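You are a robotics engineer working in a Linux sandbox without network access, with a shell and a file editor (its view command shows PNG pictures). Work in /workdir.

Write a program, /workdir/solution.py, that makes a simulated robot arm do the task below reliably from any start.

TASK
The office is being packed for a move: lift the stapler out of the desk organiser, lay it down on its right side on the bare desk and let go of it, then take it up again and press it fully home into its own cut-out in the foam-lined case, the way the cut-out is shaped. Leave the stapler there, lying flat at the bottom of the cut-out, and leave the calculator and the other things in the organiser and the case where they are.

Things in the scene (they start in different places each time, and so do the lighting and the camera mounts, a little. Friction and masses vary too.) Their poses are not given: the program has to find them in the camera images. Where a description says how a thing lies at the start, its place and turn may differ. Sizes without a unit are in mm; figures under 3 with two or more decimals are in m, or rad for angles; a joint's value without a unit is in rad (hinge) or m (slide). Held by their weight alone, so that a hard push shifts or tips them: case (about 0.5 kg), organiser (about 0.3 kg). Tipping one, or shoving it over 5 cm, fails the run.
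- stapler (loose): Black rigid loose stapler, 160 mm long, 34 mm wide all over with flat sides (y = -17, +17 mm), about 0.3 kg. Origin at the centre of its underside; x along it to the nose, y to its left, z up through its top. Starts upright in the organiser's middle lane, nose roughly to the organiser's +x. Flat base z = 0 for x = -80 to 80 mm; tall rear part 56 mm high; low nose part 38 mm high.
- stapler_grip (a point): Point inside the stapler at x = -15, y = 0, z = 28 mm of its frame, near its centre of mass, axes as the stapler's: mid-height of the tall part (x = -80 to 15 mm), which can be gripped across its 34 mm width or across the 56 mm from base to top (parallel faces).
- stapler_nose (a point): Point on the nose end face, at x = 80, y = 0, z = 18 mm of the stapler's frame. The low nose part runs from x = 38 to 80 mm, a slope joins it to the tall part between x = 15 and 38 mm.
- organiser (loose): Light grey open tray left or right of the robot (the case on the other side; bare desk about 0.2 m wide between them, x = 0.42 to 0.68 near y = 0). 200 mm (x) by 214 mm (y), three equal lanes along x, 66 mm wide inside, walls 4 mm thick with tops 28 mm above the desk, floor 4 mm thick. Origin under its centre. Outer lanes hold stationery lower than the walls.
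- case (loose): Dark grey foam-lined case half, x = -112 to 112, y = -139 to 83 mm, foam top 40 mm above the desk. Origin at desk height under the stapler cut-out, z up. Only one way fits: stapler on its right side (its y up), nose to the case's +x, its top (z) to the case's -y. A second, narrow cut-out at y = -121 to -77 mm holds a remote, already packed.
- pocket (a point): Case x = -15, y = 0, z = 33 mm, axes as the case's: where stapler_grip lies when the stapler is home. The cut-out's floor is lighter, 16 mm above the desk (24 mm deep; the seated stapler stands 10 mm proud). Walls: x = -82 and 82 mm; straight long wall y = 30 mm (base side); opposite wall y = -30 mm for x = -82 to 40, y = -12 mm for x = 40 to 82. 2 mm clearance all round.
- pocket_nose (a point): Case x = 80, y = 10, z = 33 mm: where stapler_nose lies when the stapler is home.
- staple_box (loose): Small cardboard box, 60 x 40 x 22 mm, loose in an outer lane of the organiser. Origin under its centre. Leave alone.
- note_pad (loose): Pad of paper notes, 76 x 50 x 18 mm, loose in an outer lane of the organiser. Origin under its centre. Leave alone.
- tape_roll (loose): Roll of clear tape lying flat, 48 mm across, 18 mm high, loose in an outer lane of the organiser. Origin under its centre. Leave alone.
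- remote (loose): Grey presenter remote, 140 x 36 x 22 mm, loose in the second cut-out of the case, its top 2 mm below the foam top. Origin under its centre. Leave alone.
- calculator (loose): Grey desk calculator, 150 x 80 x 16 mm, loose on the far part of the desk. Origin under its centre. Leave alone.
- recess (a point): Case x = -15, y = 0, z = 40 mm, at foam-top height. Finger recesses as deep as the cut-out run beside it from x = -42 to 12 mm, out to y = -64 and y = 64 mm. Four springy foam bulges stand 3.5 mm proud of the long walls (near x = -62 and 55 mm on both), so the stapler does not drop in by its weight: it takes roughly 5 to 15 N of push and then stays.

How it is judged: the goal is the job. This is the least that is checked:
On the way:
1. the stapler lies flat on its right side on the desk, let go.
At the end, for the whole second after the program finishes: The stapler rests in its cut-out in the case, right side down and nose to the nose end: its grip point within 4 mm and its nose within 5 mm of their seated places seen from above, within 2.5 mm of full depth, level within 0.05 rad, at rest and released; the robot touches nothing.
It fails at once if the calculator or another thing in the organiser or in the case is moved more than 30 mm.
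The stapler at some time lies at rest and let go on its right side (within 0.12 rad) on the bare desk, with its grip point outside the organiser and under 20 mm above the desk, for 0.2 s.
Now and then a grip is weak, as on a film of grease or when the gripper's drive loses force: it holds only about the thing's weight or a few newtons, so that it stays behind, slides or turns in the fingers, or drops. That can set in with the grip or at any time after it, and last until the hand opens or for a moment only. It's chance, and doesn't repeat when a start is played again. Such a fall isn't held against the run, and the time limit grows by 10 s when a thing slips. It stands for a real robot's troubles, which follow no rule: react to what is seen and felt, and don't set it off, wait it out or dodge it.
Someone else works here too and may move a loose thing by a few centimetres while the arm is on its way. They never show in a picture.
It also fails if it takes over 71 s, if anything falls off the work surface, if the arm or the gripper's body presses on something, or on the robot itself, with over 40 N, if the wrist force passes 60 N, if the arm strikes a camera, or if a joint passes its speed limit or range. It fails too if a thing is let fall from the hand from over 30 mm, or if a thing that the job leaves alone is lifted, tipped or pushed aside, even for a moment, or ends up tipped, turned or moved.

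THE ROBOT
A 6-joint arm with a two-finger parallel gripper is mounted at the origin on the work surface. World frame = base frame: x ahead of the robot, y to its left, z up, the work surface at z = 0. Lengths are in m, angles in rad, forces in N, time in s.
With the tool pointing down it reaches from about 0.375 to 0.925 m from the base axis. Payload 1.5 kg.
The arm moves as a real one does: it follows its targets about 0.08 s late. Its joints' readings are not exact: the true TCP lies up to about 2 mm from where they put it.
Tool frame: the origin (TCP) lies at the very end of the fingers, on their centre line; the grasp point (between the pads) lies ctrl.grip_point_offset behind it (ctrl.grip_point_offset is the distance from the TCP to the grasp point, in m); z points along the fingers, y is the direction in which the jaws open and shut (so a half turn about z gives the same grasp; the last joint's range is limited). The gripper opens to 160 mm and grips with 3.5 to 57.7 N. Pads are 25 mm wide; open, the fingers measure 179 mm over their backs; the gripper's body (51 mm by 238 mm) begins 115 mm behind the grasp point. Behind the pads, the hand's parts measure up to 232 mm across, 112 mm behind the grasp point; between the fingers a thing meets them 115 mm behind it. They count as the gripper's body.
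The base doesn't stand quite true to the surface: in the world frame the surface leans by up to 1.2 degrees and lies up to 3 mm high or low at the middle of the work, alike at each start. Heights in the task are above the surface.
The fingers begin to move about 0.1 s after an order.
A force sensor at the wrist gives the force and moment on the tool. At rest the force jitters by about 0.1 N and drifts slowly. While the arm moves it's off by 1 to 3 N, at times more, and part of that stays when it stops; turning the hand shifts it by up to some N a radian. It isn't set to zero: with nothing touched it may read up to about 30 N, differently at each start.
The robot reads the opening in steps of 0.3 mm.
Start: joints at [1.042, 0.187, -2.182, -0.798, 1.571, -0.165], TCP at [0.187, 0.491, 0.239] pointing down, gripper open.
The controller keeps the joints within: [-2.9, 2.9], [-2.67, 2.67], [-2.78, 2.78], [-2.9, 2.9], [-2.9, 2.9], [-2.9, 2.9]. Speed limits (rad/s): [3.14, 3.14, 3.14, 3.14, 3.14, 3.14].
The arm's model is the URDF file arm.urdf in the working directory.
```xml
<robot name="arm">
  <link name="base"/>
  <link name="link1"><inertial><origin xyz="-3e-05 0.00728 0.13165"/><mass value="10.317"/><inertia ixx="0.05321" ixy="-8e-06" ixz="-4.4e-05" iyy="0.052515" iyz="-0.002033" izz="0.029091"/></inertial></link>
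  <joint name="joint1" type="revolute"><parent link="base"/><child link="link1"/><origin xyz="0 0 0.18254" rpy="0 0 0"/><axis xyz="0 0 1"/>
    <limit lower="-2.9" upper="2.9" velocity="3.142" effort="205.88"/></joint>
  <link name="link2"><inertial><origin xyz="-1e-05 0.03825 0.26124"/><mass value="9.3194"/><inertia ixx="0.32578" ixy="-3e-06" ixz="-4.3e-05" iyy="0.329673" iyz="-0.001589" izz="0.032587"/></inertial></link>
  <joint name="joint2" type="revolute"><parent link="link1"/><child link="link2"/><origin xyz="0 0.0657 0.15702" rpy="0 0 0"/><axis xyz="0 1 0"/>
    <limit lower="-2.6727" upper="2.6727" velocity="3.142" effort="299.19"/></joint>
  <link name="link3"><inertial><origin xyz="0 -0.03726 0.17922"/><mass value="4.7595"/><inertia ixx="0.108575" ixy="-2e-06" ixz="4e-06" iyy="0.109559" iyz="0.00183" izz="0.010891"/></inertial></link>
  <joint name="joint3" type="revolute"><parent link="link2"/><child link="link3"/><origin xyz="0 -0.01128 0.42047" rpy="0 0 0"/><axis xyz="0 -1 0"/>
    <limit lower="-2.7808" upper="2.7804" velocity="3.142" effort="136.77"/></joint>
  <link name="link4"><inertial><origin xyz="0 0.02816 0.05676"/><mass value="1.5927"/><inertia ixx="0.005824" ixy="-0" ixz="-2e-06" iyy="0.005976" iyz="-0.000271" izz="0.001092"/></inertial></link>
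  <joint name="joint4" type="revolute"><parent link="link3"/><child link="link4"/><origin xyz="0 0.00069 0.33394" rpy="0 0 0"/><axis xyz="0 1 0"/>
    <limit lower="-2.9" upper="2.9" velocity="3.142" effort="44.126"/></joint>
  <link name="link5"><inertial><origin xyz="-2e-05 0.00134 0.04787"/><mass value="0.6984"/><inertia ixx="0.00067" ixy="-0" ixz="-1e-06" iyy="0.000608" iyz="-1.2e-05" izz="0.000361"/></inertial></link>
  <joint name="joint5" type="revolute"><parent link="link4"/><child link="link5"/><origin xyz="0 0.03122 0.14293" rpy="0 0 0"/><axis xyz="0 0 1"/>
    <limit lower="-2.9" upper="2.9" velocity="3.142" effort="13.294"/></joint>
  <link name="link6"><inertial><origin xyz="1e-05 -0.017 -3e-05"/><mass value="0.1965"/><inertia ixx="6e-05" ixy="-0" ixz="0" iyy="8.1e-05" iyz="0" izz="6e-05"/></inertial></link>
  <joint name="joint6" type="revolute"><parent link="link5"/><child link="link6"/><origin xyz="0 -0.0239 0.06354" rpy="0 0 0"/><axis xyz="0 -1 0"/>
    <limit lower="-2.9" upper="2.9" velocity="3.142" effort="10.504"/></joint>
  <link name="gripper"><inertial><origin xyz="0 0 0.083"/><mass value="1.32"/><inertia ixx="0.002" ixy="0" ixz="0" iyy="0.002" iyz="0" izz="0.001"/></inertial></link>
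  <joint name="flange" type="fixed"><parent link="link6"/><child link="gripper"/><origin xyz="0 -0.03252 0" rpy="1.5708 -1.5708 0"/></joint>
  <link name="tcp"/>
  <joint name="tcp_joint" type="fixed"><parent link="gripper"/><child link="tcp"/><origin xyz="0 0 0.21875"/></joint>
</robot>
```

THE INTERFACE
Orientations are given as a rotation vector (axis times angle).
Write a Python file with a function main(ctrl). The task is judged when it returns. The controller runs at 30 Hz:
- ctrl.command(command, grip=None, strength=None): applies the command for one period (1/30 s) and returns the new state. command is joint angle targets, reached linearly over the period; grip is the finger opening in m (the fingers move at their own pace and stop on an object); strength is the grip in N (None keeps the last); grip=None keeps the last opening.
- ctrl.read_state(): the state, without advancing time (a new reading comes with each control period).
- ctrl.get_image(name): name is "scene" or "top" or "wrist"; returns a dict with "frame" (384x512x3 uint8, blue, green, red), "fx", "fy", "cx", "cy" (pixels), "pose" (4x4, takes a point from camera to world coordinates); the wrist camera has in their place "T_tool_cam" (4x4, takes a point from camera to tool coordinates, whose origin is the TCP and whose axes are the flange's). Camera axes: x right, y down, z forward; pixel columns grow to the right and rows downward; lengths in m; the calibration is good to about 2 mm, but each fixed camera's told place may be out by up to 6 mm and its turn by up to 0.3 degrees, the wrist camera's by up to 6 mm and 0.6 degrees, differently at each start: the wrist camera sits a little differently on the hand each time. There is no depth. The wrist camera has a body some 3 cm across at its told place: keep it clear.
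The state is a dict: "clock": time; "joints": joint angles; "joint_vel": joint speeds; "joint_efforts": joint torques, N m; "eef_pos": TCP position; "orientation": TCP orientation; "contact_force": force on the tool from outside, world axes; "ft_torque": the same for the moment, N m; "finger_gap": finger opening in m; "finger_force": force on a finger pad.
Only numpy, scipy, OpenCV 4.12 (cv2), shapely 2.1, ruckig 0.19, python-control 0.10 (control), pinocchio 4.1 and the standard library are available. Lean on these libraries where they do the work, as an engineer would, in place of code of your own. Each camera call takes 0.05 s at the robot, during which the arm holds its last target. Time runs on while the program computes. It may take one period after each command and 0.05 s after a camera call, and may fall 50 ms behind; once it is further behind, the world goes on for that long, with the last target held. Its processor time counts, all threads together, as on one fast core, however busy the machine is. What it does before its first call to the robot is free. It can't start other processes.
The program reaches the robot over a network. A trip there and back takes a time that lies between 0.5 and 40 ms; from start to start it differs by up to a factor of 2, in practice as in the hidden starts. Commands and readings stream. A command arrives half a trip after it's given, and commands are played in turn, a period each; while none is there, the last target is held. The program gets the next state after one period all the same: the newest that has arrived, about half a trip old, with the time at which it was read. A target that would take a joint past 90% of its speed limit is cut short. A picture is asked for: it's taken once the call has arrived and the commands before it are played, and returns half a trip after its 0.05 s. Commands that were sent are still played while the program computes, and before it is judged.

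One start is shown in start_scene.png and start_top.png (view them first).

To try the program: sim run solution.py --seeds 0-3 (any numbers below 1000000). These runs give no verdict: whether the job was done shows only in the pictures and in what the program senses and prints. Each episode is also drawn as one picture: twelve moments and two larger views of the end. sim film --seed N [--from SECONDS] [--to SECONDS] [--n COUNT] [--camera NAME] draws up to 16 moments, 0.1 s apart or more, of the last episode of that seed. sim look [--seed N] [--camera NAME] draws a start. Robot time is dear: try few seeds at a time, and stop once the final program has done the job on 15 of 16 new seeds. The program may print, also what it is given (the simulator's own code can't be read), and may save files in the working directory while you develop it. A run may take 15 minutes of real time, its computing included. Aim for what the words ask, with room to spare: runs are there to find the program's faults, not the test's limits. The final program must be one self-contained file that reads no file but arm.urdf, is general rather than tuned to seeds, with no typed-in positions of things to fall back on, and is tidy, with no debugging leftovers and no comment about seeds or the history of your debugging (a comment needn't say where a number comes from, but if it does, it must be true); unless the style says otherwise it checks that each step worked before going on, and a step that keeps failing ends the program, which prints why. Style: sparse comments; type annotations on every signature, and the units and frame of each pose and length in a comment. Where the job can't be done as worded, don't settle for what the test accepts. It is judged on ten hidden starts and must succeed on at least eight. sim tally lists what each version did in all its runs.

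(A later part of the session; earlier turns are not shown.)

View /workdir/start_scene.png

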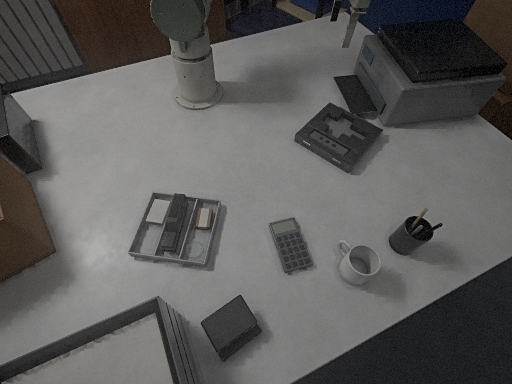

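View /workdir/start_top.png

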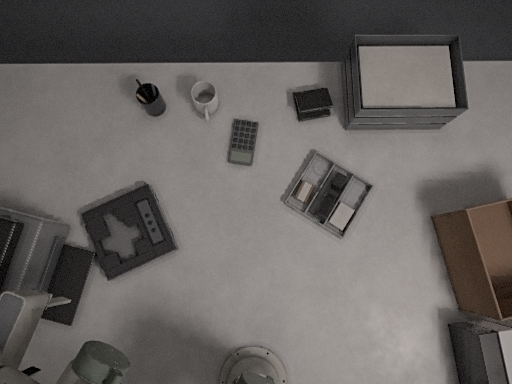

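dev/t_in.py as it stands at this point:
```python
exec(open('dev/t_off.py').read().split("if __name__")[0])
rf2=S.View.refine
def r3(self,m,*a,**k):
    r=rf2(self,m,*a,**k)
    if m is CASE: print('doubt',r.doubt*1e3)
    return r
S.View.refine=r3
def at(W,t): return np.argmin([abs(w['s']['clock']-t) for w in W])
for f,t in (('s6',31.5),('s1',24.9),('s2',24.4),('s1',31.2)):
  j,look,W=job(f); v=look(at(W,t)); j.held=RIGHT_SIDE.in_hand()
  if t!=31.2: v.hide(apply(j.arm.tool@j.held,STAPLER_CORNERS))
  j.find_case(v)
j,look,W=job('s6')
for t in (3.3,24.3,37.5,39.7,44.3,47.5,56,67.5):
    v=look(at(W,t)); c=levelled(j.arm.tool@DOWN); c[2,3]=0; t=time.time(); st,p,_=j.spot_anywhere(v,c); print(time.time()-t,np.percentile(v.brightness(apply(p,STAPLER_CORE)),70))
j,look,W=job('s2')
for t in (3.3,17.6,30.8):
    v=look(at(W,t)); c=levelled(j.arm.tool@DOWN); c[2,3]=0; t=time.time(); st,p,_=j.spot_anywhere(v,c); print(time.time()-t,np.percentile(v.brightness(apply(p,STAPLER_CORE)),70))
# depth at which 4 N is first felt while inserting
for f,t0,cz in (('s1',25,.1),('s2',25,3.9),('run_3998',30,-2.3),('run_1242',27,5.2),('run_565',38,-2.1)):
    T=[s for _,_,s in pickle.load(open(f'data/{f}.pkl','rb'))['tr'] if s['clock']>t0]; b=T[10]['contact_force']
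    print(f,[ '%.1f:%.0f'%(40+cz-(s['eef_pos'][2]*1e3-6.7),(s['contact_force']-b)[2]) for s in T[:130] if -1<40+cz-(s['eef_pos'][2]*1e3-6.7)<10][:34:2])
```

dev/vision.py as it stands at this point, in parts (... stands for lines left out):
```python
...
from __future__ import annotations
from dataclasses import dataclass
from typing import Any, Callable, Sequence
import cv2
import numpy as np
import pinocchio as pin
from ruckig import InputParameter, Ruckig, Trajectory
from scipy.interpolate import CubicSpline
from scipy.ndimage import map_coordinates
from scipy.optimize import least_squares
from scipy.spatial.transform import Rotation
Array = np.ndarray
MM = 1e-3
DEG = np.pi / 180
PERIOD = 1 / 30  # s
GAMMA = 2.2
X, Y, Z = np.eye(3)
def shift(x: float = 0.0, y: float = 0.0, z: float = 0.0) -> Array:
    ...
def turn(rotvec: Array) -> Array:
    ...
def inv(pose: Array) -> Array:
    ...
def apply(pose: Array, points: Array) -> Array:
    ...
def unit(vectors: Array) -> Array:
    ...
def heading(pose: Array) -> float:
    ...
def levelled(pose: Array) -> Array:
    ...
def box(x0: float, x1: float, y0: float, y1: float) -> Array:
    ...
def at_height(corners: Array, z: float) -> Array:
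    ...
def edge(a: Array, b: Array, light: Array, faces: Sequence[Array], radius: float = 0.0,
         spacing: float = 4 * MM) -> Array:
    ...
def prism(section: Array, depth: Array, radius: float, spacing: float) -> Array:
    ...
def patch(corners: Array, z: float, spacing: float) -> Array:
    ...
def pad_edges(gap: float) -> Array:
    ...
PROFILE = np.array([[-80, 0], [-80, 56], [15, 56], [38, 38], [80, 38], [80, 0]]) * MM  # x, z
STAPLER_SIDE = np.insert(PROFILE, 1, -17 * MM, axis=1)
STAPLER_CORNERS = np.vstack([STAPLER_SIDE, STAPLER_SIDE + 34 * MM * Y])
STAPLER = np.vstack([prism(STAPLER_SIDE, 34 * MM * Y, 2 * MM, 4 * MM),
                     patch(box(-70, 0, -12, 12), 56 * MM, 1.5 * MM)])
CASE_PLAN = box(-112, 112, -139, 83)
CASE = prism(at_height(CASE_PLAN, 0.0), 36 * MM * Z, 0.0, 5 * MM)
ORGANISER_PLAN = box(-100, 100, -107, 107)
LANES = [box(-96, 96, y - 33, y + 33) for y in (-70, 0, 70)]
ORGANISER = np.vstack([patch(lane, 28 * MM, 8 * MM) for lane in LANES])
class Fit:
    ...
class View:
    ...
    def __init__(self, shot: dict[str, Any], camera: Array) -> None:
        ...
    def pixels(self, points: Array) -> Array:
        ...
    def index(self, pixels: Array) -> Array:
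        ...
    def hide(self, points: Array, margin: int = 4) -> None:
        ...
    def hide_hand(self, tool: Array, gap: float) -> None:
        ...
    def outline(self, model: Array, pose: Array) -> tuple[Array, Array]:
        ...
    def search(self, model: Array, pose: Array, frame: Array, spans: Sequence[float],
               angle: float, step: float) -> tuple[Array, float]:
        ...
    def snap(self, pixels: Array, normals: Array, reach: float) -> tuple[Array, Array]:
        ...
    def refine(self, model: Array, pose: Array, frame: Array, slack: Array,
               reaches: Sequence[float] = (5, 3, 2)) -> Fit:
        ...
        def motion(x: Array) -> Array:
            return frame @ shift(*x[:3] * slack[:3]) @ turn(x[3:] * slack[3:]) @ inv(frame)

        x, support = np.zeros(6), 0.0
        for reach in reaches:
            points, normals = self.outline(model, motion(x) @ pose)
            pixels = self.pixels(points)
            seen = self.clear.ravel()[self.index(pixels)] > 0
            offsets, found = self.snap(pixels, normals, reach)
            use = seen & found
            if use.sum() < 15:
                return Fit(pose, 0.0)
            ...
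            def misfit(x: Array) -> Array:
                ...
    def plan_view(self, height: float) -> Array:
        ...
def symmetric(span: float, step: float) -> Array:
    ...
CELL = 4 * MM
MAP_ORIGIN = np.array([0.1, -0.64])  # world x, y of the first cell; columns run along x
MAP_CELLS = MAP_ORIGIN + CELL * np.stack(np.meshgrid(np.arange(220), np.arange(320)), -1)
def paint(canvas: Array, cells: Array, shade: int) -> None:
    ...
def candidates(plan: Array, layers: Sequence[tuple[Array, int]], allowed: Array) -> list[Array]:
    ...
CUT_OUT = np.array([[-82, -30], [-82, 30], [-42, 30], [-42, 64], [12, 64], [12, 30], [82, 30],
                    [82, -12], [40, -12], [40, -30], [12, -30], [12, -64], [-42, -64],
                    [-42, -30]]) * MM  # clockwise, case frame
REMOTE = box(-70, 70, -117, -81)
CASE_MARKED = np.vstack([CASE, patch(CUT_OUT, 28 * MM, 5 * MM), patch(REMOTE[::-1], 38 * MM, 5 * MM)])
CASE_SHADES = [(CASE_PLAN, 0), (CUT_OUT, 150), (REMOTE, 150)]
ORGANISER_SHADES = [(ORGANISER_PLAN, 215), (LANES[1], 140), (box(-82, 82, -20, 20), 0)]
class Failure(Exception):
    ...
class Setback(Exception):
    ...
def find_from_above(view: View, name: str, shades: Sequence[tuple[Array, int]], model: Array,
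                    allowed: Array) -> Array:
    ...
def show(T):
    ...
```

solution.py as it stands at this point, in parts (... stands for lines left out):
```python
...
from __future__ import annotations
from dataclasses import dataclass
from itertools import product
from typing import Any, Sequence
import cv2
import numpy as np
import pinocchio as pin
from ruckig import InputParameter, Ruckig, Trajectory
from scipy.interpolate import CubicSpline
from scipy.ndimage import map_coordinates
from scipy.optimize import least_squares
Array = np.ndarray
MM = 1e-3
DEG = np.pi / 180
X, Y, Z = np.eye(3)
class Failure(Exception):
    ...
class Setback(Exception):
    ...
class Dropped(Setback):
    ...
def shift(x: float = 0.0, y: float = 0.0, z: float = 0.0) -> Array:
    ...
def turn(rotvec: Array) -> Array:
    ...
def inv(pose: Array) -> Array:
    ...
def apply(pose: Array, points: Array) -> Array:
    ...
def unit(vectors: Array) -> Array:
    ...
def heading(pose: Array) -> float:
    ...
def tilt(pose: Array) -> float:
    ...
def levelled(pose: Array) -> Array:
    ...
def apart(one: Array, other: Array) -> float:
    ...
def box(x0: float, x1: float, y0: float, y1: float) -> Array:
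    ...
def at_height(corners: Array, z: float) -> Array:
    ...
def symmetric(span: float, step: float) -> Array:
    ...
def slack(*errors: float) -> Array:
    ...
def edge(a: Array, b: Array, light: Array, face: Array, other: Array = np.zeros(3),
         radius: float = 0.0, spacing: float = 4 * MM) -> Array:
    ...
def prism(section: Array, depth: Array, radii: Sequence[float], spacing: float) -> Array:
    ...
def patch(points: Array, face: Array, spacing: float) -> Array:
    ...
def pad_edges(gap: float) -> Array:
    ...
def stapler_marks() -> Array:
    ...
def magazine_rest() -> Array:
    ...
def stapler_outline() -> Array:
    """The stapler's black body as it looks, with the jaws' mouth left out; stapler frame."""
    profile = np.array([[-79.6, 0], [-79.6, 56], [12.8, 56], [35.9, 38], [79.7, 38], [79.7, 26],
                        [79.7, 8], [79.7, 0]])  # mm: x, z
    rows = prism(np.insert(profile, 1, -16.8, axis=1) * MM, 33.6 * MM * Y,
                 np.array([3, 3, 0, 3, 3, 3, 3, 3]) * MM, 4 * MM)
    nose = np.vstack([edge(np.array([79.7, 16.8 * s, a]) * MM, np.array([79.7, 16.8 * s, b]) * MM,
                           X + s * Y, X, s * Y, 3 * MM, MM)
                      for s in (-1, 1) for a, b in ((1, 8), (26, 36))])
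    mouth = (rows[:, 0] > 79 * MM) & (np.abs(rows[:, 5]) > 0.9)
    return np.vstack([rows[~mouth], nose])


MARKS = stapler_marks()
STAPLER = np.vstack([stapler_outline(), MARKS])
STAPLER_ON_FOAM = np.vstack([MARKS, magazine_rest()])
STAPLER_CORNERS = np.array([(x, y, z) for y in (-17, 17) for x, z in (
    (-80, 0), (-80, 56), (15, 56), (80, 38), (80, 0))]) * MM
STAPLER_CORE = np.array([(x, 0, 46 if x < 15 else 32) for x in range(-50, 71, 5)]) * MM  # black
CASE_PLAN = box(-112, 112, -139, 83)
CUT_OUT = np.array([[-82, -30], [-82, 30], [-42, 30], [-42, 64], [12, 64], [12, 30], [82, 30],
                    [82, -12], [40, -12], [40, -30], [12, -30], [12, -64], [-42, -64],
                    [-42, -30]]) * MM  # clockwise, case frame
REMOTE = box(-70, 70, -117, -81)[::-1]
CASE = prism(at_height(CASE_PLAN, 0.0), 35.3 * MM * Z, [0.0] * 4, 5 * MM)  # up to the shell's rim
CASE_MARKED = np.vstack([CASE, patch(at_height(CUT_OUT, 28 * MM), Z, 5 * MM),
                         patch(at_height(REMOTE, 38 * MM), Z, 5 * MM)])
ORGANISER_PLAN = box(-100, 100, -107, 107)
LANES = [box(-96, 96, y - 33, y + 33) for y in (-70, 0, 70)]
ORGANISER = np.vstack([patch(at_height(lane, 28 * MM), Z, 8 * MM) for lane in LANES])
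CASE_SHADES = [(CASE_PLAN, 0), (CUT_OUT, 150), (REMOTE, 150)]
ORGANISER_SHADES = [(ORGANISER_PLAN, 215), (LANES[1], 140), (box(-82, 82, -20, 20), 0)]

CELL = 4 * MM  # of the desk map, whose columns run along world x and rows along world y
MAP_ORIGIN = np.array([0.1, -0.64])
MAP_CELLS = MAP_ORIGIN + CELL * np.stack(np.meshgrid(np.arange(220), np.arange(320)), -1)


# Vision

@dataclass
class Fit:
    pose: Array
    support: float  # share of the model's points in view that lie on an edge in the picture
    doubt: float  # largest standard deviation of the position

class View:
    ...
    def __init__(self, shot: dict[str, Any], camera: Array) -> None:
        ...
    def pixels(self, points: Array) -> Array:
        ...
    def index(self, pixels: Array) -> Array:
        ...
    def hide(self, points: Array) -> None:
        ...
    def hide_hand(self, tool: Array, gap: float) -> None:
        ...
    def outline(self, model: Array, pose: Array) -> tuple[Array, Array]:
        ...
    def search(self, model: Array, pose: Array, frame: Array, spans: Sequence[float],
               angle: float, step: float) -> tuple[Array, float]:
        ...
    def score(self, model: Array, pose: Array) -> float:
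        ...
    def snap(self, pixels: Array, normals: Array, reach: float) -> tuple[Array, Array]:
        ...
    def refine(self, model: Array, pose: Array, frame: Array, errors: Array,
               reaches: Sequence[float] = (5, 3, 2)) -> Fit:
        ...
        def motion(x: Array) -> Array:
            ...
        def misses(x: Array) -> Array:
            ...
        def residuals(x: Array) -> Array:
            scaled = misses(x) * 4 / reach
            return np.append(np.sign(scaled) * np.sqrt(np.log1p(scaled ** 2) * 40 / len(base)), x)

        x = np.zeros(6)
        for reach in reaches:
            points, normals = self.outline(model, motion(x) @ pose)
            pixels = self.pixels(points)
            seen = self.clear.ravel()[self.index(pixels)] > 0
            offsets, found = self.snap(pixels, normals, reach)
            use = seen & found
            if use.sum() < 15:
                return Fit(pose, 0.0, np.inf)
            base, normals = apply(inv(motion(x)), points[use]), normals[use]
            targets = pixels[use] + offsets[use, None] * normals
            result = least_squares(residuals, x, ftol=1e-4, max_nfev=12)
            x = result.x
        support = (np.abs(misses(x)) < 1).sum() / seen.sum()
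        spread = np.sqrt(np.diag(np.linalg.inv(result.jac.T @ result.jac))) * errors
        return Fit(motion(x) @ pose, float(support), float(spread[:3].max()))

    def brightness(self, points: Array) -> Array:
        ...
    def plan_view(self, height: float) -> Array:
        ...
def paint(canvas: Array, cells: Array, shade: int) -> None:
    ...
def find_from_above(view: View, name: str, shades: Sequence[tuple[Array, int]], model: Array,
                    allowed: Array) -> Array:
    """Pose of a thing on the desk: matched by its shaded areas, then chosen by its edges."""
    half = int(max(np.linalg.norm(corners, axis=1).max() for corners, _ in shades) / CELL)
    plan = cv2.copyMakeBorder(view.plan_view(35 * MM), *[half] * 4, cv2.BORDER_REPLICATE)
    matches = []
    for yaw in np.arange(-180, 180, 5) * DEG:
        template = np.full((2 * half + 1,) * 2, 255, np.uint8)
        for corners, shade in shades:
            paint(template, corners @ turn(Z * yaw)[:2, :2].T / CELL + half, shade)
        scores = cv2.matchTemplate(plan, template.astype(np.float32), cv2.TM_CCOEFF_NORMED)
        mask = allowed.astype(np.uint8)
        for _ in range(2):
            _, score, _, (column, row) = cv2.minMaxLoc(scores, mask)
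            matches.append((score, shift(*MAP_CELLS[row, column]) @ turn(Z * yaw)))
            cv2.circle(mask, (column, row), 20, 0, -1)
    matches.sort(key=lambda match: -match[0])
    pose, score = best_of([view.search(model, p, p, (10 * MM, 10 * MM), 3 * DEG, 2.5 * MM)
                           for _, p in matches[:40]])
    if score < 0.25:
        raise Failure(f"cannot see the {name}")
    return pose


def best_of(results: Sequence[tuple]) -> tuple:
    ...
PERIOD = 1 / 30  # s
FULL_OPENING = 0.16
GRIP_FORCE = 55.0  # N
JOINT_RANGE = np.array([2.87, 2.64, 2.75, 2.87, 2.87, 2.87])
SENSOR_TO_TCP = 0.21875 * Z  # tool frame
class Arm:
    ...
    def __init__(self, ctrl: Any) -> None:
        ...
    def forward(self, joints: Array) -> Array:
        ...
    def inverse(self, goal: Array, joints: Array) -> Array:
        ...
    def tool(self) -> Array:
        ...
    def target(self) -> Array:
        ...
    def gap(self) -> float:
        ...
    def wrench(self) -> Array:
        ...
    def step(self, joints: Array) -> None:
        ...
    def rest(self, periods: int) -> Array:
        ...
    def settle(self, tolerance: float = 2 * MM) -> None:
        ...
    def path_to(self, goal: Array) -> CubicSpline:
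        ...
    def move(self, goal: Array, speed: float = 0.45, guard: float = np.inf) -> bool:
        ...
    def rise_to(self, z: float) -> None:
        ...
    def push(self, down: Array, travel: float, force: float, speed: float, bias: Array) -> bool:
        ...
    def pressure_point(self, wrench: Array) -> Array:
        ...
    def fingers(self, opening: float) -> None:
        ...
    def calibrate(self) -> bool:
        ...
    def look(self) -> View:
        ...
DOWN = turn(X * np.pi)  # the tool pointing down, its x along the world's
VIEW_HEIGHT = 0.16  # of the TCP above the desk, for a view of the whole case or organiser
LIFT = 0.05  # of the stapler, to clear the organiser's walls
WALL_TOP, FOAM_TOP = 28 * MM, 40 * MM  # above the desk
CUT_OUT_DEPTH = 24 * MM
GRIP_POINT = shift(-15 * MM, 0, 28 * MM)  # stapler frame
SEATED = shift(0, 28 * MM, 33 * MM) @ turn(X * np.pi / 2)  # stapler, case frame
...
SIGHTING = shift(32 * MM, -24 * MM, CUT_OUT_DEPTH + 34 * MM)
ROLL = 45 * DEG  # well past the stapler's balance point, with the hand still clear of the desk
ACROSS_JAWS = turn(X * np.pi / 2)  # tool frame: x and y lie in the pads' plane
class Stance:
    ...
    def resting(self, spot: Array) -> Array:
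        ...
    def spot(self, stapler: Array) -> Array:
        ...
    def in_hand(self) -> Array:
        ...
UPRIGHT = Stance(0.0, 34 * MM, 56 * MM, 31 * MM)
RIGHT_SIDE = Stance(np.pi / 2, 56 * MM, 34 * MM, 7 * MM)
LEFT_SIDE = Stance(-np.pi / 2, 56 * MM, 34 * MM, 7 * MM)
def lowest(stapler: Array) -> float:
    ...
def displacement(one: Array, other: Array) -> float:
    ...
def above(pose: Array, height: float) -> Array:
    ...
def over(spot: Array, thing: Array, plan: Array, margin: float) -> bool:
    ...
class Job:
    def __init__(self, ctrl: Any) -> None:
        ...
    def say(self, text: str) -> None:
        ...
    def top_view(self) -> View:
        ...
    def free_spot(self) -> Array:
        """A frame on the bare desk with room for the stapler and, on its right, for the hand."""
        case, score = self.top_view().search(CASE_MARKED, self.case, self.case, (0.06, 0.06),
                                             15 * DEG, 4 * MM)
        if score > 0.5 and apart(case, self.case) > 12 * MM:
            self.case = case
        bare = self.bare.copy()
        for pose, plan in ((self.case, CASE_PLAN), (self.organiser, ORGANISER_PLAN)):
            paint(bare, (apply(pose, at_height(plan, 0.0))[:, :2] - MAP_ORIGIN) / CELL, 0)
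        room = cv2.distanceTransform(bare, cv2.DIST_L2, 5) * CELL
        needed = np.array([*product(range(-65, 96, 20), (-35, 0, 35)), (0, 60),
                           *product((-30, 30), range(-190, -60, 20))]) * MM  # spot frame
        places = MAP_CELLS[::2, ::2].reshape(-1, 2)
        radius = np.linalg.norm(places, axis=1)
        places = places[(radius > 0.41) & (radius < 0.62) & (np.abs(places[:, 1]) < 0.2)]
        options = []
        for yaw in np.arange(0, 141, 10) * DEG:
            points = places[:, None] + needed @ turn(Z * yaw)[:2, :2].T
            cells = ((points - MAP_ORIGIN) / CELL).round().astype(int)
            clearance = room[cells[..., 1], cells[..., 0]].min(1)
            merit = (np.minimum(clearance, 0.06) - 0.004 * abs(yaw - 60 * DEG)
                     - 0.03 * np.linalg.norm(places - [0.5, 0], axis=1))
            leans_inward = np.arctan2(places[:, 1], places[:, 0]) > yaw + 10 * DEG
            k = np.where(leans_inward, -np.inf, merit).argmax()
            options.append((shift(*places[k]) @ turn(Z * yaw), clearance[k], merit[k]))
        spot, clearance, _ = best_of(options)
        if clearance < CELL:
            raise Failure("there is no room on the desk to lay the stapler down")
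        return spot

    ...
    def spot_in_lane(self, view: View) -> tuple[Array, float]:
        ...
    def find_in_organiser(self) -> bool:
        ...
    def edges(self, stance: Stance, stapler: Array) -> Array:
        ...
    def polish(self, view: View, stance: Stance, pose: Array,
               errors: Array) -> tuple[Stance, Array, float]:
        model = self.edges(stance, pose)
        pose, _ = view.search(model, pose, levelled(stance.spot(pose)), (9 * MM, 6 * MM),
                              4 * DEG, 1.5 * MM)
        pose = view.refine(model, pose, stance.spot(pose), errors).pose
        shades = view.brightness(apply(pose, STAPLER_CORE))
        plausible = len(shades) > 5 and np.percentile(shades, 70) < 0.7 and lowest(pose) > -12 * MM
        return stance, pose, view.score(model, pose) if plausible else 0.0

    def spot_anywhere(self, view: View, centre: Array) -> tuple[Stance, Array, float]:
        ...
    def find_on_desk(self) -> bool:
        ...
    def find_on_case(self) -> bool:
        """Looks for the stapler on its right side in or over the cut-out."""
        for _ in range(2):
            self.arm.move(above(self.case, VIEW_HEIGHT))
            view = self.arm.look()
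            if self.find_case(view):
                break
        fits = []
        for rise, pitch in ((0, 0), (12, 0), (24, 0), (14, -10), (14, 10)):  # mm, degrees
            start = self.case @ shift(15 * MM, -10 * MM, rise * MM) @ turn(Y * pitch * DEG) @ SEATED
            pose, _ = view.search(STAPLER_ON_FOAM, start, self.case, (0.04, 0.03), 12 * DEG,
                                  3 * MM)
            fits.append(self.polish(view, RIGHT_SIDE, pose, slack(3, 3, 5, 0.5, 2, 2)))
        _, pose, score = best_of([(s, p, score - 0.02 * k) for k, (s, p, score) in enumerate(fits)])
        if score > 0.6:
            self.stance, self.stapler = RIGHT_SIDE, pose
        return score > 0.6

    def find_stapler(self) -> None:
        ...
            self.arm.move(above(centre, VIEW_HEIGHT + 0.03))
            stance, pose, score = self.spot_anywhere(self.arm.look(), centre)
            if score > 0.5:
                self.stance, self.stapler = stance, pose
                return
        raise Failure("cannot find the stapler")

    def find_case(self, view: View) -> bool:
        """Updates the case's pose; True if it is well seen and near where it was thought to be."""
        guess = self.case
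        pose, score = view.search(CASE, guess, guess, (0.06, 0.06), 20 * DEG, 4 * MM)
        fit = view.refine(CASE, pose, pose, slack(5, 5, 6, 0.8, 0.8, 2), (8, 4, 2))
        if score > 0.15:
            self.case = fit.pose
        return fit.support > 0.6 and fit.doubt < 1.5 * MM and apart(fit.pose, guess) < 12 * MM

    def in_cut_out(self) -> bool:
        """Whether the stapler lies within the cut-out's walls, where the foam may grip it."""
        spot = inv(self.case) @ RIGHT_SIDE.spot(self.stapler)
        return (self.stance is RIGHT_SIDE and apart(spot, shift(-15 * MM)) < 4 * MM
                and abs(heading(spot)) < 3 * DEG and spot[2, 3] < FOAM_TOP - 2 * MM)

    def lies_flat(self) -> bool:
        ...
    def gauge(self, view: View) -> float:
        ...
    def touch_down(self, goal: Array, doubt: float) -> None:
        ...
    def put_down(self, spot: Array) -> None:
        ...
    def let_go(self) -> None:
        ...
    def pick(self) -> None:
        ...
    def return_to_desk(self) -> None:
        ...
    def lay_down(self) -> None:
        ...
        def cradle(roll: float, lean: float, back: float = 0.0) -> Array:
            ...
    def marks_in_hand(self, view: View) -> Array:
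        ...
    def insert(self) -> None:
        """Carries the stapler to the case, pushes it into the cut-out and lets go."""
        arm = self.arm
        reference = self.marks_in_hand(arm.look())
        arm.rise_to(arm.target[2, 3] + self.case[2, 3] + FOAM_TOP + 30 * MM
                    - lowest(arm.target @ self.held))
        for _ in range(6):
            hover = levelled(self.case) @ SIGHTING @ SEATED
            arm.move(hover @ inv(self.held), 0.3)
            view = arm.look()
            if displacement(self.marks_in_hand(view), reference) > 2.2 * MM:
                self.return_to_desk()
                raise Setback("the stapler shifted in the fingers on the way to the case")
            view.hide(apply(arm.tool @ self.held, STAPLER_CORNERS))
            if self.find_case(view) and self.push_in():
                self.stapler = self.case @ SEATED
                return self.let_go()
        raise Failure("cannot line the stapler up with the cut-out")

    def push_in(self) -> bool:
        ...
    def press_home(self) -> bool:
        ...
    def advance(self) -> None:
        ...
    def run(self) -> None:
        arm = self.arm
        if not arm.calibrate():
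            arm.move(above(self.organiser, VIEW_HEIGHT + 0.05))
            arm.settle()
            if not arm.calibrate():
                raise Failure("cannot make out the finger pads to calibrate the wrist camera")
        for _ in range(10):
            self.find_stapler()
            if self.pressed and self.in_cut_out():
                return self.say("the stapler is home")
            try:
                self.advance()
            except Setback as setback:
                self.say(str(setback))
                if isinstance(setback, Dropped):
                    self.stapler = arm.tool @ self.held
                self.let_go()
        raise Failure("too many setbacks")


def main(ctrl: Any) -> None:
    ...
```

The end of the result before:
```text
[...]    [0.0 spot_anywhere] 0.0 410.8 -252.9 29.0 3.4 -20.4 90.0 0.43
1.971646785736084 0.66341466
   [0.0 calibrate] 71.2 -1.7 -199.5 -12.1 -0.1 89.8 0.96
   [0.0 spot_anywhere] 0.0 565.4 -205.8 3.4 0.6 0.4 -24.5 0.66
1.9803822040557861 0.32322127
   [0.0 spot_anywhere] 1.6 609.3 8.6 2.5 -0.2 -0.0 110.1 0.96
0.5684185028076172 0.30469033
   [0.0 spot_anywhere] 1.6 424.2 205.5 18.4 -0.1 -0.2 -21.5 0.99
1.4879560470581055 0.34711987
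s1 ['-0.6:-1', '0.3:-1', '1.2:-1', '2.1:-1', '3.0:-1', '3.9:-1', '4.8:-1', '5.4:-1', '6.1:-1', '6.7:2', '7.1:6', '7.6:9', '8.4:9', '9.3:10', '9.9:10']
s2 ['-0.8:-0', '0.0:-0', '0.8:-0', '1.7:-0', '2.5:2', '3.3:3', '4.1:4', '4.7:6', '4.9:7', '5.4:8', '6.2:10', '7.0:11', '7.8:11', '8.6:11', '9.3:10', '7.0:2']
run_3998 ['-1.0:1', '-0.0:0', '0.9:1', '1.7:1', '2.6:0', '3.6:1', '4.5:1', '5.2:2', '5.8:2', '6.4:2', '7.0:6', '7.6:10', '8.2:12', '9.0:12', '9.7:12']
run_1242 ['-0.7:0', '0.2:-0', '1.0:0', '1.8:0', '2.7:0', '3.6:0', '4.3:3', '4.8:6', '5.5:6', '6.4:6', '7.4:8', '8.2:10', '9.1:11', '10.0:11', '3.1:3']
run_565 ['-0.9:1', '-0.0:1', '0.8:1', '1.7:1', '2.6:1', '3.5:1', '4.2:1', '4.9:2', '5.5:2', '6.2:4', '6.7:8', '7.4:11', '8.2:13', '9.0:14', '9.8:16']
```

```bash
cd /workdir; sed -i 's/np.percentile(shades, 70) < 0.7 /np.percentile(shades, 70) < 0.55 /' solution.py; cat > dev/t_in.py <<'E'
exec(open('dev/t_off.py').read().split("if __name__")[0])
def at(W,t): return np.argmin([abs(w['s']['clock']-t) for w in W])
out=[]
for f,t in (('s6',31.5),('s2',24.4)):
  j,look,W=job(f); i=at(W,t); v=look(i); j.held=RIGHT_SIDE.in_hand(); v.hide(apply(j.arm.tool@j.held,STAPLER_CORNERS)); j.find_case(v)
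  im=cv2.resize(W[i]['frame'],None,fx=2,fy=2,interpolation=cv2.INTER_CUBIC); im=np.clip(280*(im/255)**.7,0,255).astype(np.uint8)
  for u in v.pixels(v.outline(CASE,j.case)[0]): cv2.circle(im,np.round((u+.5)*2-.5).astype(int),1,(0,0,255),-1)
  out.append(im)
cv2.imwrite('m3.png',np.hstack(out))
E
python3 dev/t_in.py
```

View /workdir/m3.png

```text
   [0.0 calibrate] 67.4 -2.3 -194.0 -12.1 0.1 90.3 1.00
   [0.0 find_case] 532.6 259.9 0.3 0.4 -0.3 -7.1 1.00 True
   [0.0 calibrate] 71.2 -1.7 -199.5 -12.1 -0.1 89.8 0.96
   [0.0 find_case] 438.1 200.5 3.9 0.0 -0.1 -21.6 0.94 True
```

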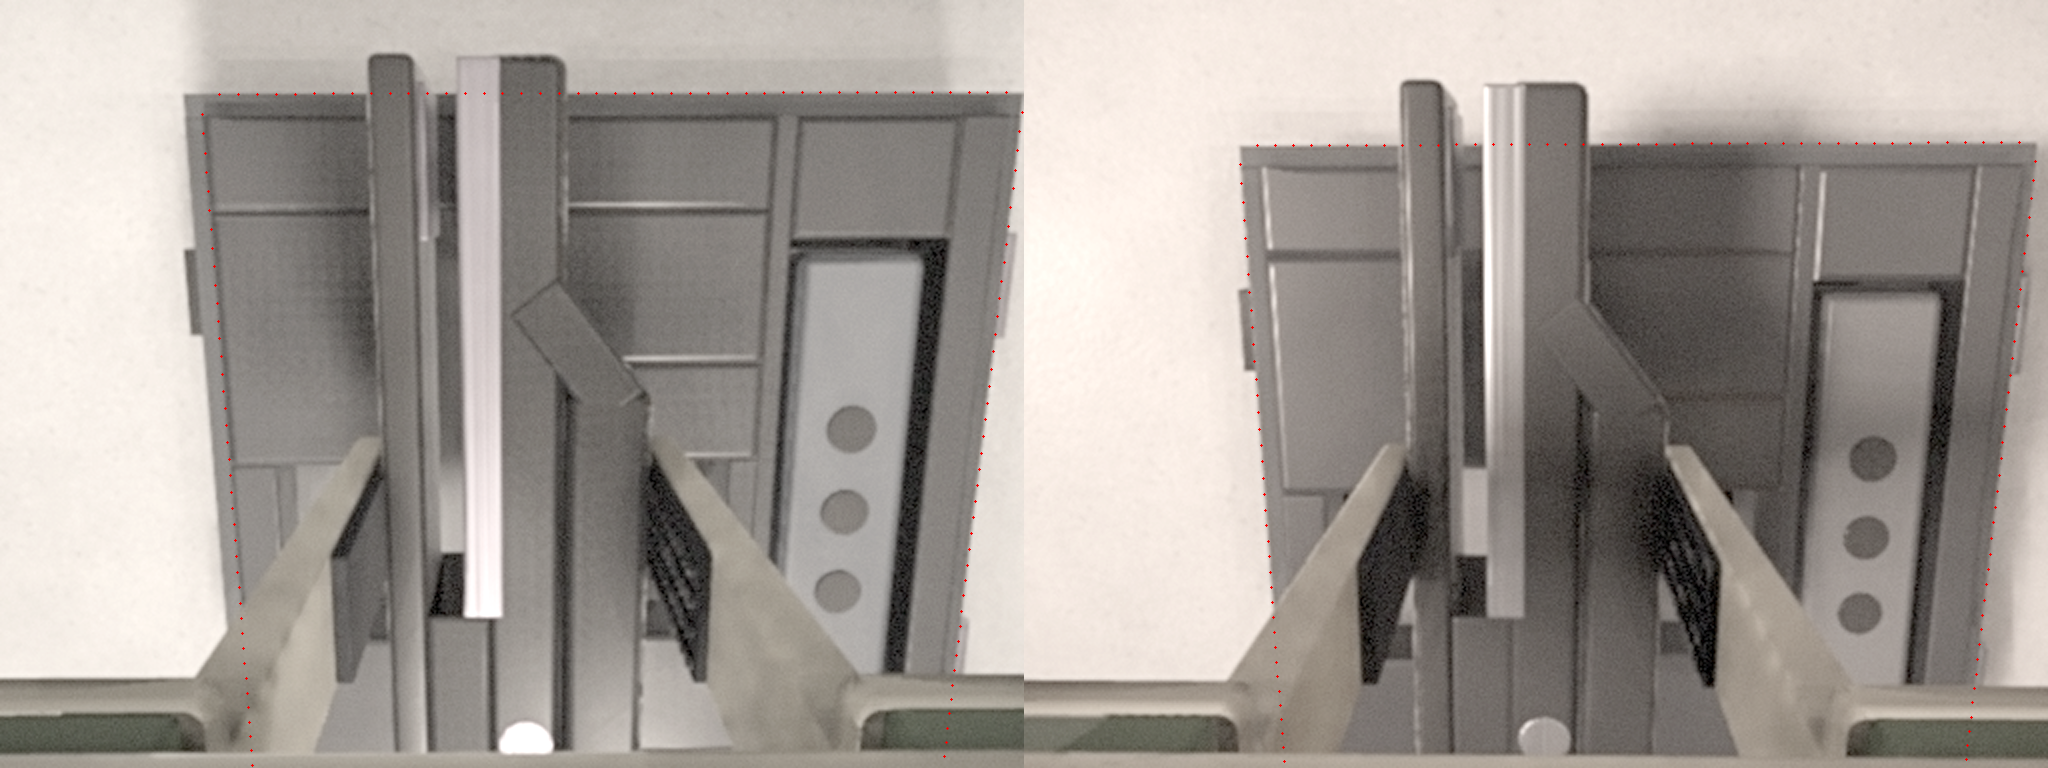

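```bash
cd /workdir; python3 - <<'E'
exec(open('dev/ed.py').read())
rep('''    doubt: float  # largest standard deviation of the position
''','')
rep("return Fit(pose, 0.0, np.inf)","return Fit(pose, 0.0)")
rep('''            result = least_squares(residuals, x, ftol=1e-4, max_nfev=12)
            x = result.x
        support = (np.abs(misses(x)) < 1).sum() / seen.sum()
        spread = np.sqrt(np.diag(np.linalg.inv(result.jac.T @ result.jac))) * errors
        return Fit(motion(x) @ pose, float(support), float(spread[:3].max()))
''','''            x = least_squares(residuals, x, ftol=1e-4, max_nfev=12).x
        return Fit(motion(x) @ pose, float((np.abs(misses(x)) < 1).sum() / seen.sum()))
''')
between('    def find_case(','    def in_cut_out(','''    def find_case(self, view: View, errors: Array) -> bool:
        """Updates the case's pose; True if it is well seen and near where it was thought to be."""
        guess = self.case
        pose, score = view.search(CASE, guess, guess, (0.06, 0.06), 20 * DEG, 4 * MM)
        pose, _ = view.search(CASE, pose, pose, (4 * MM, 4 * MM), 2 * DEG, 2 * MM)
        fit = view.refine(CASE, pose, pose, errors, (8, 4, 2))
        if score > 0.15:
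            self.case = fit.pose
        return fit.support > 0.7 and apart(fit.pose, guess) < 18 * MM

    def survey_case(self) -> View:
        """Measures the case from a view of the whole of it, and returns that view."""
        for _ in range(3):
            self.arm.move(above(self.case @ shift(y=-20 * MM), VIEW_HEIGHT))
            view = self.arm.look()
            if self.find_case(view, slack(5, 5, 6, 0.8, 0.8, 2)):
                return view
        raise Failure("cannot make out the case")

''')
rep('''        for _ in range(2):
            self.arm.move(above(self.case, VIEW_HEIGHT))
            view = self.arm.look()
            if self.find_case(view):
                break
        fits = []
''','''        view, fits = self.survey_case(), []
''')
rep("if self.find_case(view) and self.push_in():","if self.find_case(view, slack(5, 5, 0.7, 0.1, 0.1, 2)) and self.push_in():")
rep('''        for _ in range(10):
            self.find_stapler()''','''        self.survey_case()
        for _ in range(10):
            self.find_stapler()''')
rep('''            self.case = case
''','''            self.case = case
''')
rep("arm.move(above(self.organiser, VIEW_HEIGHT + 0.05))","arm.move(above(self.organiser, VIEW_HEIGHT + 0.05))")
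save()
E
sim run dev/run.py --seeds 6-10 | grep -v "pick\]\|insert\]\|lay_down\]\|calibrate\]"
```

```text
seed 6: ran (41.23 s, 1.87 s of it while the program computed)
  peaks (forces smoothed over 0.04 s; joint_speed as a share of its limit): {'wrist_N': 42.07, 'joint_speed': 0.5}
  printed:
       [2.5 find_case] 532.7 263.0 5.8 0.8 -0.4 -7.0 0.94 True
       [4.5 spot_in_lane] 471.9 -241.4 1.6 1.1 -0.2 -1.4 | 0.84 | org 480.5 -233.8 -1.5 1.0 -0.3 2.5
       [4.5 find_stapler] 0.0 456.9 -241.0 1.6 1.1 -0.2 -1.4
       [8.5 gauge] 14.7 -0.1 31.2 -180.0 -0.2 0.1 d=0.5 sc 0.68 F=55
       [8.5 free_spot] 412.0 -24.0 0.0 0.0 0.0 90.0
       [10.4 gauge] 14.7 -0.2 30.8 -179.9 -0.3 0.1 d=0.6 sc 0.67 F=55
       [19.1 find_stapler] 1.6 408.1 -23.0 0.7 -0.0 -0.0 89.4
       [23.1 gauge] 15.1 -28.4 -10.5 -89.7 0.1 0.0 d=0.8 sc 0.61 F=55
     23.2 s: took the stapler up from its right side on the desk
       [23.3 marks_in_hand] 15.0 -28.4 -10.4 -89.7 0.1 0.1 1.00
       [26.5 marks_in_hand] 14.9 -28.4 -10.5 -89.7 0.1 0.1 1.00
       [26.5 find_case] 532.7 262.9 5.9 0.8 -0.4 -7.1 0.92 True
       [30.4 push_in] -1.0 -0.5 0.3 0.1 -0.2 -0.0
       [32.5 find_case] 532.5 262.9 5.6 0.8 -0.4 -7.0 0.94 True
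       [32.5 find_on_case] -1.0 -0.1 0.0 -0.0 -0.5 -0.2 (True, [1.0, 0.95, 0.96, 1.0, 0.9])
       [32.5 find_stapler] 1.6 516.3 264.5 21.3 0.8 -0.9 -7.2
     38.4 s: pressed: the ends stand [ 0.2 -0.1] mm above home
       [39.6 find_case] 532.5 262.8 5.6 0.9 -0.4 -7.0 0.94 True
       [39.6 find_on_case] -1.2 -0.2 -0.3 -0.0 -0.4 -0.1 (True, [1.0, 0.94, 0.95, 1.0, 0.88])
       [39.6 find_stapler] 1.6 516.2 264.4 21.1 0.8 -0.8 -7.2
     39.7 s: the stapler is home
    data/run_7419.pkl
seed 7: ran (39.69 s, 1.9 s of it while the program computed)
  peaks (forces smoothed over 0.04 s; joint_speed as a share of its limit): {'wrist_N': 42.24, 'joint_speed': 0.47}
  printed:
       [3.1 find_case] 432.9 -190.3 -0.8 0.8 -0.4 -14.6 0.94 True
       [5.2 spot_in_lane] 448.1 284.6 8.7 0.7 -0.3 10.9 | 0.85 | org 449.1 288.0 4.8 0.7 -0.3 12.9
       [5.2 find_stapler] 0.0 433.4 281.7 8.6 0.7 -0.3 10.9
       [9.1 gauge] 14.8 -0.2 31.1 179.9 -0.2 -0.0 d=0.6 sc 0.53 F=55
       [9.1 free_spot] 500.0 32.0 0.0 0.0 0.0 50.0
       [11.2 gauge] 15.0 -0.2 30.3 179.9 -0.2 -0.0 d=0.9 sc 0.49 F=55
       [18.9 find_stapler] 1.6 496.2 33.2 2.1 -0.1 -0.1 48.3
       [22.6 gauge] 14.9 -28.4 -10.2 -89.8 0.0 -0.1 d=0.6 sc 0.58 F=55
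     22.7 s: took the stapler up from its right side on the desk
       [22.9 marks_in_hand] 14.8 -28.3 -10.2 -89.8 0.0 -0.0 1.00
       [24.9 marks_in_hand] 14.8 -28.6 -10.2 -89.8 0.0 0.2 1.00
       [24.9 find_case] 432.9 -189.9 -0.4 0.8 -0.4 -14.6 0.94 True
       [28.8 push_in] -1.2 0.2 -0.2 -0.1 -0.2 0.0
       [31.0 find_case] 432.9 -190.6 -0.7 0.8 -0.5 -14.6 0.94 True
       [31.0 find_on_case] -1.9 0.6 -1.3 -0.0 0.5 -0.1 (True, [1.0, 0.98, 0.89, 0.99, 0.85])
       [31.0 find_stapler] 1.6 416.7 -185.8 14.0 0.8 -0.0 -14.7
     36.9 s: pressed: the ends stand [ 0.3 -0.6] mm above home
       [38.0 find_case] 432.9 -190.5 -0.7 0.8 -0.5 -14.6 0.94 True
       [38.0 find_on_case] -1.7 0.6 -1.0 -0.0 0.1 -0.2 (True, [1.0, 0.9, 0.9, 0.99, 0.85])
       [38.0 find_stapler] 1.6 416.8 -185.8 14.2 0.8 -0.3 -14.8
     38.1 s: the stapler is home
    data/run_7957.pkl
seed 8: ran (46.8 s, 1.88 s of it while the program computed)
  peaks (forces smoothed over 0.04 s; joint_speed as a share of its limit): {'wrist_N': 30.54, 'joint_speed': 0.5}
  printed:
       [2.5 find_case] 568.1 259.6 6.4 0.5 -0.8 14.5 0.94 True
       [4.6 spot_in_lane] 572.5 -296.7 1.9 0.7 -0.1 -7.4 | 0.73 | org 573.1 -292.5 -1.9 0.6 -0.2 -5.1
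       [4.6 find_stapler] 0.0 557.6 -294.7 1.9 0.7 -0.1 -7.4
       [8.7 gauge] 14.7 -0.2 30.8 180.0 -0.4 0.1 d=0.9 sc 0.56 F=55
       [8.7 free_spot] 404.0 -72.0 0.0 0.0 0.0 100.0
       [11.1 gauge] 14.7 -0.2 30.7 -179.9 -0.4 -0.0 d=0.4 sc 0.58 F=55
       [19.6 find_stapler] 1.6 401.7 -71.4 0.1 0.0 0.1 99.5
       [23.5 gauge] 15.2 -28.5 -10.4 -90.0 -0.2 -0.0 d=0.9 sc 0.61 F=55
     23.6 s: took the stapler up from its right side on the desk
       [23.7 marks_in_hand] 15.3 -28.5 -10.4 -90.0 -0.2 0.1 1.00
       [26.8 marks_in_hand] 15.0 -28.2 -10.4 -90.0 -0.2 -0.1 1.00
       [26.8 find_case] 567.9 259.3 6.3 0.5 -0.8 14.4 0.93 True
       [31.2 push_in] 1.7 -0.2 3.8 0.0 -0.7 0.0
       [33.4 find_case] 567.9 259.2 6.0 0.6 -0.8 14.4 0.94 True
       [33.4 find_on_case] 1.7 0.0 2.3 0.0 -2.2 0.1 (True, [1.0, 0.96, 0.93, 1.0, 0.84])
       [33.4 find_stapler] 1.6 554.2 255.4 23.5 0.6 -3.1 14.5
     44.0 s: pressed: the ends stand [ 1.1 -0.4] mm above home
       [45.2 find_case] 567.9 259.1 6.0 0.6 -0.8 14.4 0.94 True
       [45.2 find_on_case] 2.1 -0.3 0.2 -0.0 -0.8 0.0 (True, [1.0, 0.96, 0.91, 1.0, 0.84])
       [45.2 find_stapler] 1.6 555.1 255.4 21.8 0.6 -1.6 14.4
     45.2 s: the stapler is home
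    data/run_50.pkl
seed 9: ran (40.43 s, 1.93 s of it while the program computed)
  peaks (forces smoothed over 0.04 s; joint_speed as a share of its limit): {'wrist_N': 45.18, 'joint_speed': 0.42}
  printed:
       [3.4 find_case] 609.6 -190.9 0.6 0.5 -1.0 13.9 0.92 True
       [5.2 spot_in_lane] 527.5 199.0 8.5 0.7 -0.6 27.0 | 0.49 | org 528.8 200.4 4.3 0.6 -0.8 30.8
       [5.2 find_stapler] 0.0 514.1 192.2 8.4 0.7 -0.6 27.0
       [9.3 gauge] 14.2 -0.1 31.8 180.0 -0.3 0.1 d=1.5 sc 0.36 F=55
       [9.3 free_spot] 412.0 -40.0 0.0 0.0 0.0 0.0
       [11.3 gauge] 14.4 -0.0 31.5 180.0 -0.0 -0.0 d=0.8 sc 0.44 F=55
       [18.7 find_stapler] 1.6 410.3 -38.7 -0.0 0.4 -0.1 -1.4
       [22.7 gauge] 14.9 -28.2 -10.5 -89.9 0.7 0.0 d=1.5 sc 0.57 F=55
     22.8 s: took the stapler up from its right side on the desk
       [22.9 marks_in_hand] 14.9 -28.2 -10.5 -89.9 0.7 0.1 1.00
       [25.4 marks_in_hand] 14.7 -28.1 -10.5 -89.9 0.7 -0.0 1.00
       [25.4 find_case] 608.7 -191.1 0.6 0.5 -1.0 13.9 0.93 True
       [29.6 push_in] 0.2 -0.3 -0.1 -0.1 -0.4 0.1
       [31.8 find_case] 609.3 -191.2 0.4 0.5 -1.1 13.8 0.93 True
       [31.8 find_on_case] 0.3 0.2 -0.9 -0.0 -0.5 -0.0 (True, [0.99, 0.91, 0.93, 0.98, 0.86])
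       [31.8 find_stapler] 1.6 594.6 -194.8 15.1 0.5 -1.7 13.8
     37.6 s: pressed: the ends stand [ 0.3 -0.7] mm above home
       [38.8 find_case] 609.4 -191.3 0.5 0.6 -1.0 13.8 0.94 True
       [38.8 find_on_case] 0.3 0.2 -0.6 -0.0 -0.7 -0.0 (True, [0.99, 0.91, 0.93, 0.98, 0.86])
       [38.8 find_stapler] 1.6 594.7 -194.8 15.4 0.6 -1.7 13.8
     38.9 s: the stapler is home
    data/run_9920.pkl
seed 10: stopped at 47.87 s: the force at the wrist passed 60 N (47.87 s, 2.04 s of it while the program computed)
  peaks (forces smoothed over 0.04 s; joint_speed as a share of its limit): {'wrist_N': 62.56, 'joint_speed': 0.5}
  printed:
       [2.5 find_case] 556.5 279.3 6.6 1.0 -0.1 -18.6 0.88 True
       [4.8 spot_in_lane] 458.9 -365.3 0.4 0.5 -0.6 21.8 | 0.85 | org 450.5 -373.6 -3.8 0.6 -0.7 21.2
       [4.8 find_stapler] 0.0 445.0 -370.9 0.2 0.5 -0.6 21.8
       [8.9 gauge] 14.6 -0.0 30.4 180.0 -0.5 -0.1 d=1.3 sc 0.62 F=55
       [8.9 free_spot] 428.0 -16.0 0.0 0.0 0.0 60.0
       [11.2 gauge] 14.6 -0.0 30.2 -180.0 -0.6 -0.0 d=0.4 sc 0.62 F=55
       [19.6 find_stapler] 1.6 424.7 -14.7 0.7 0.3 -0.1 58.7
       [23.5 gauge] 15.0 -28.2 -10.7 -90.1 0.3 -0.0 d=1.2 sc 0.57 F=55
     23.6 s: took the stapler up from its right side on the desk
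       [23.7 marks_in_hand] 14.9 -28.2 -10.7 -90.1 0.3 -0.0 1.00
       [26.6 marks_in_hand] 15.0 -28.3 -10.7 -90.1 0.3 0.4 1.00
       [26.6 find_case] 556.4 278.7 6.5 1.0 -0.1 -18.6 0.94 True
       [30.9 push_in] 1.7 0.1 -0.1 0.2 -0.7 -0.1
       [33.0 find_case] 553.9 279.3 4.0 1.0 -1.6 -18.5 0.73 True
       [33.0 find_on_case] 3.2 0.8 1.1 -0.0 1.3 -0.4 (True, [1.0, 0.99, 0.99, 1.0, 1.0])
       [33.0 find_stapler] 1.6 542.8 283.7 21.1 1.0 -0.4 -18.9
     38.9 s: pressed: the ends stand [3.4 0.7] mm above home
       [40.0 find_case] 553.9 279.5 4.2 1.1 -1.9 -18.5 0.76 True
       [40.0 find_on_case] 3.6 0.8 1.2 -0.0 1.1 -0.4 (True, [1.0, 1.0, 0.96, 1.0, 0.85])
       [40.0 find_stapler] 1.6 543.0 283.7 21.3 1.1 -0.8 -19.0
       [44.4 free_spot] 428.0 -16.0 0.0 0.0 0.0 60.0
       [46.6 gauge] 25.2 -27.5 -12.9 -90.0 7.9 0.2 d=18.4 sc 0.43 F=55
    data/run_6391.pkl
seed 6 drawn, picture: /workdir/pics/film_17_6.png
seed 7 drawn, picture: /workdir/pics/film_17_7.png
seed 8 drawn, picture: /workdir/pics/film_17_8.png
seed 9 drawn, picture: /workdir/pics/film_17_9.png
seed 10 drawn, picture: /workdir/pics/film_17_10.png
5 run
```

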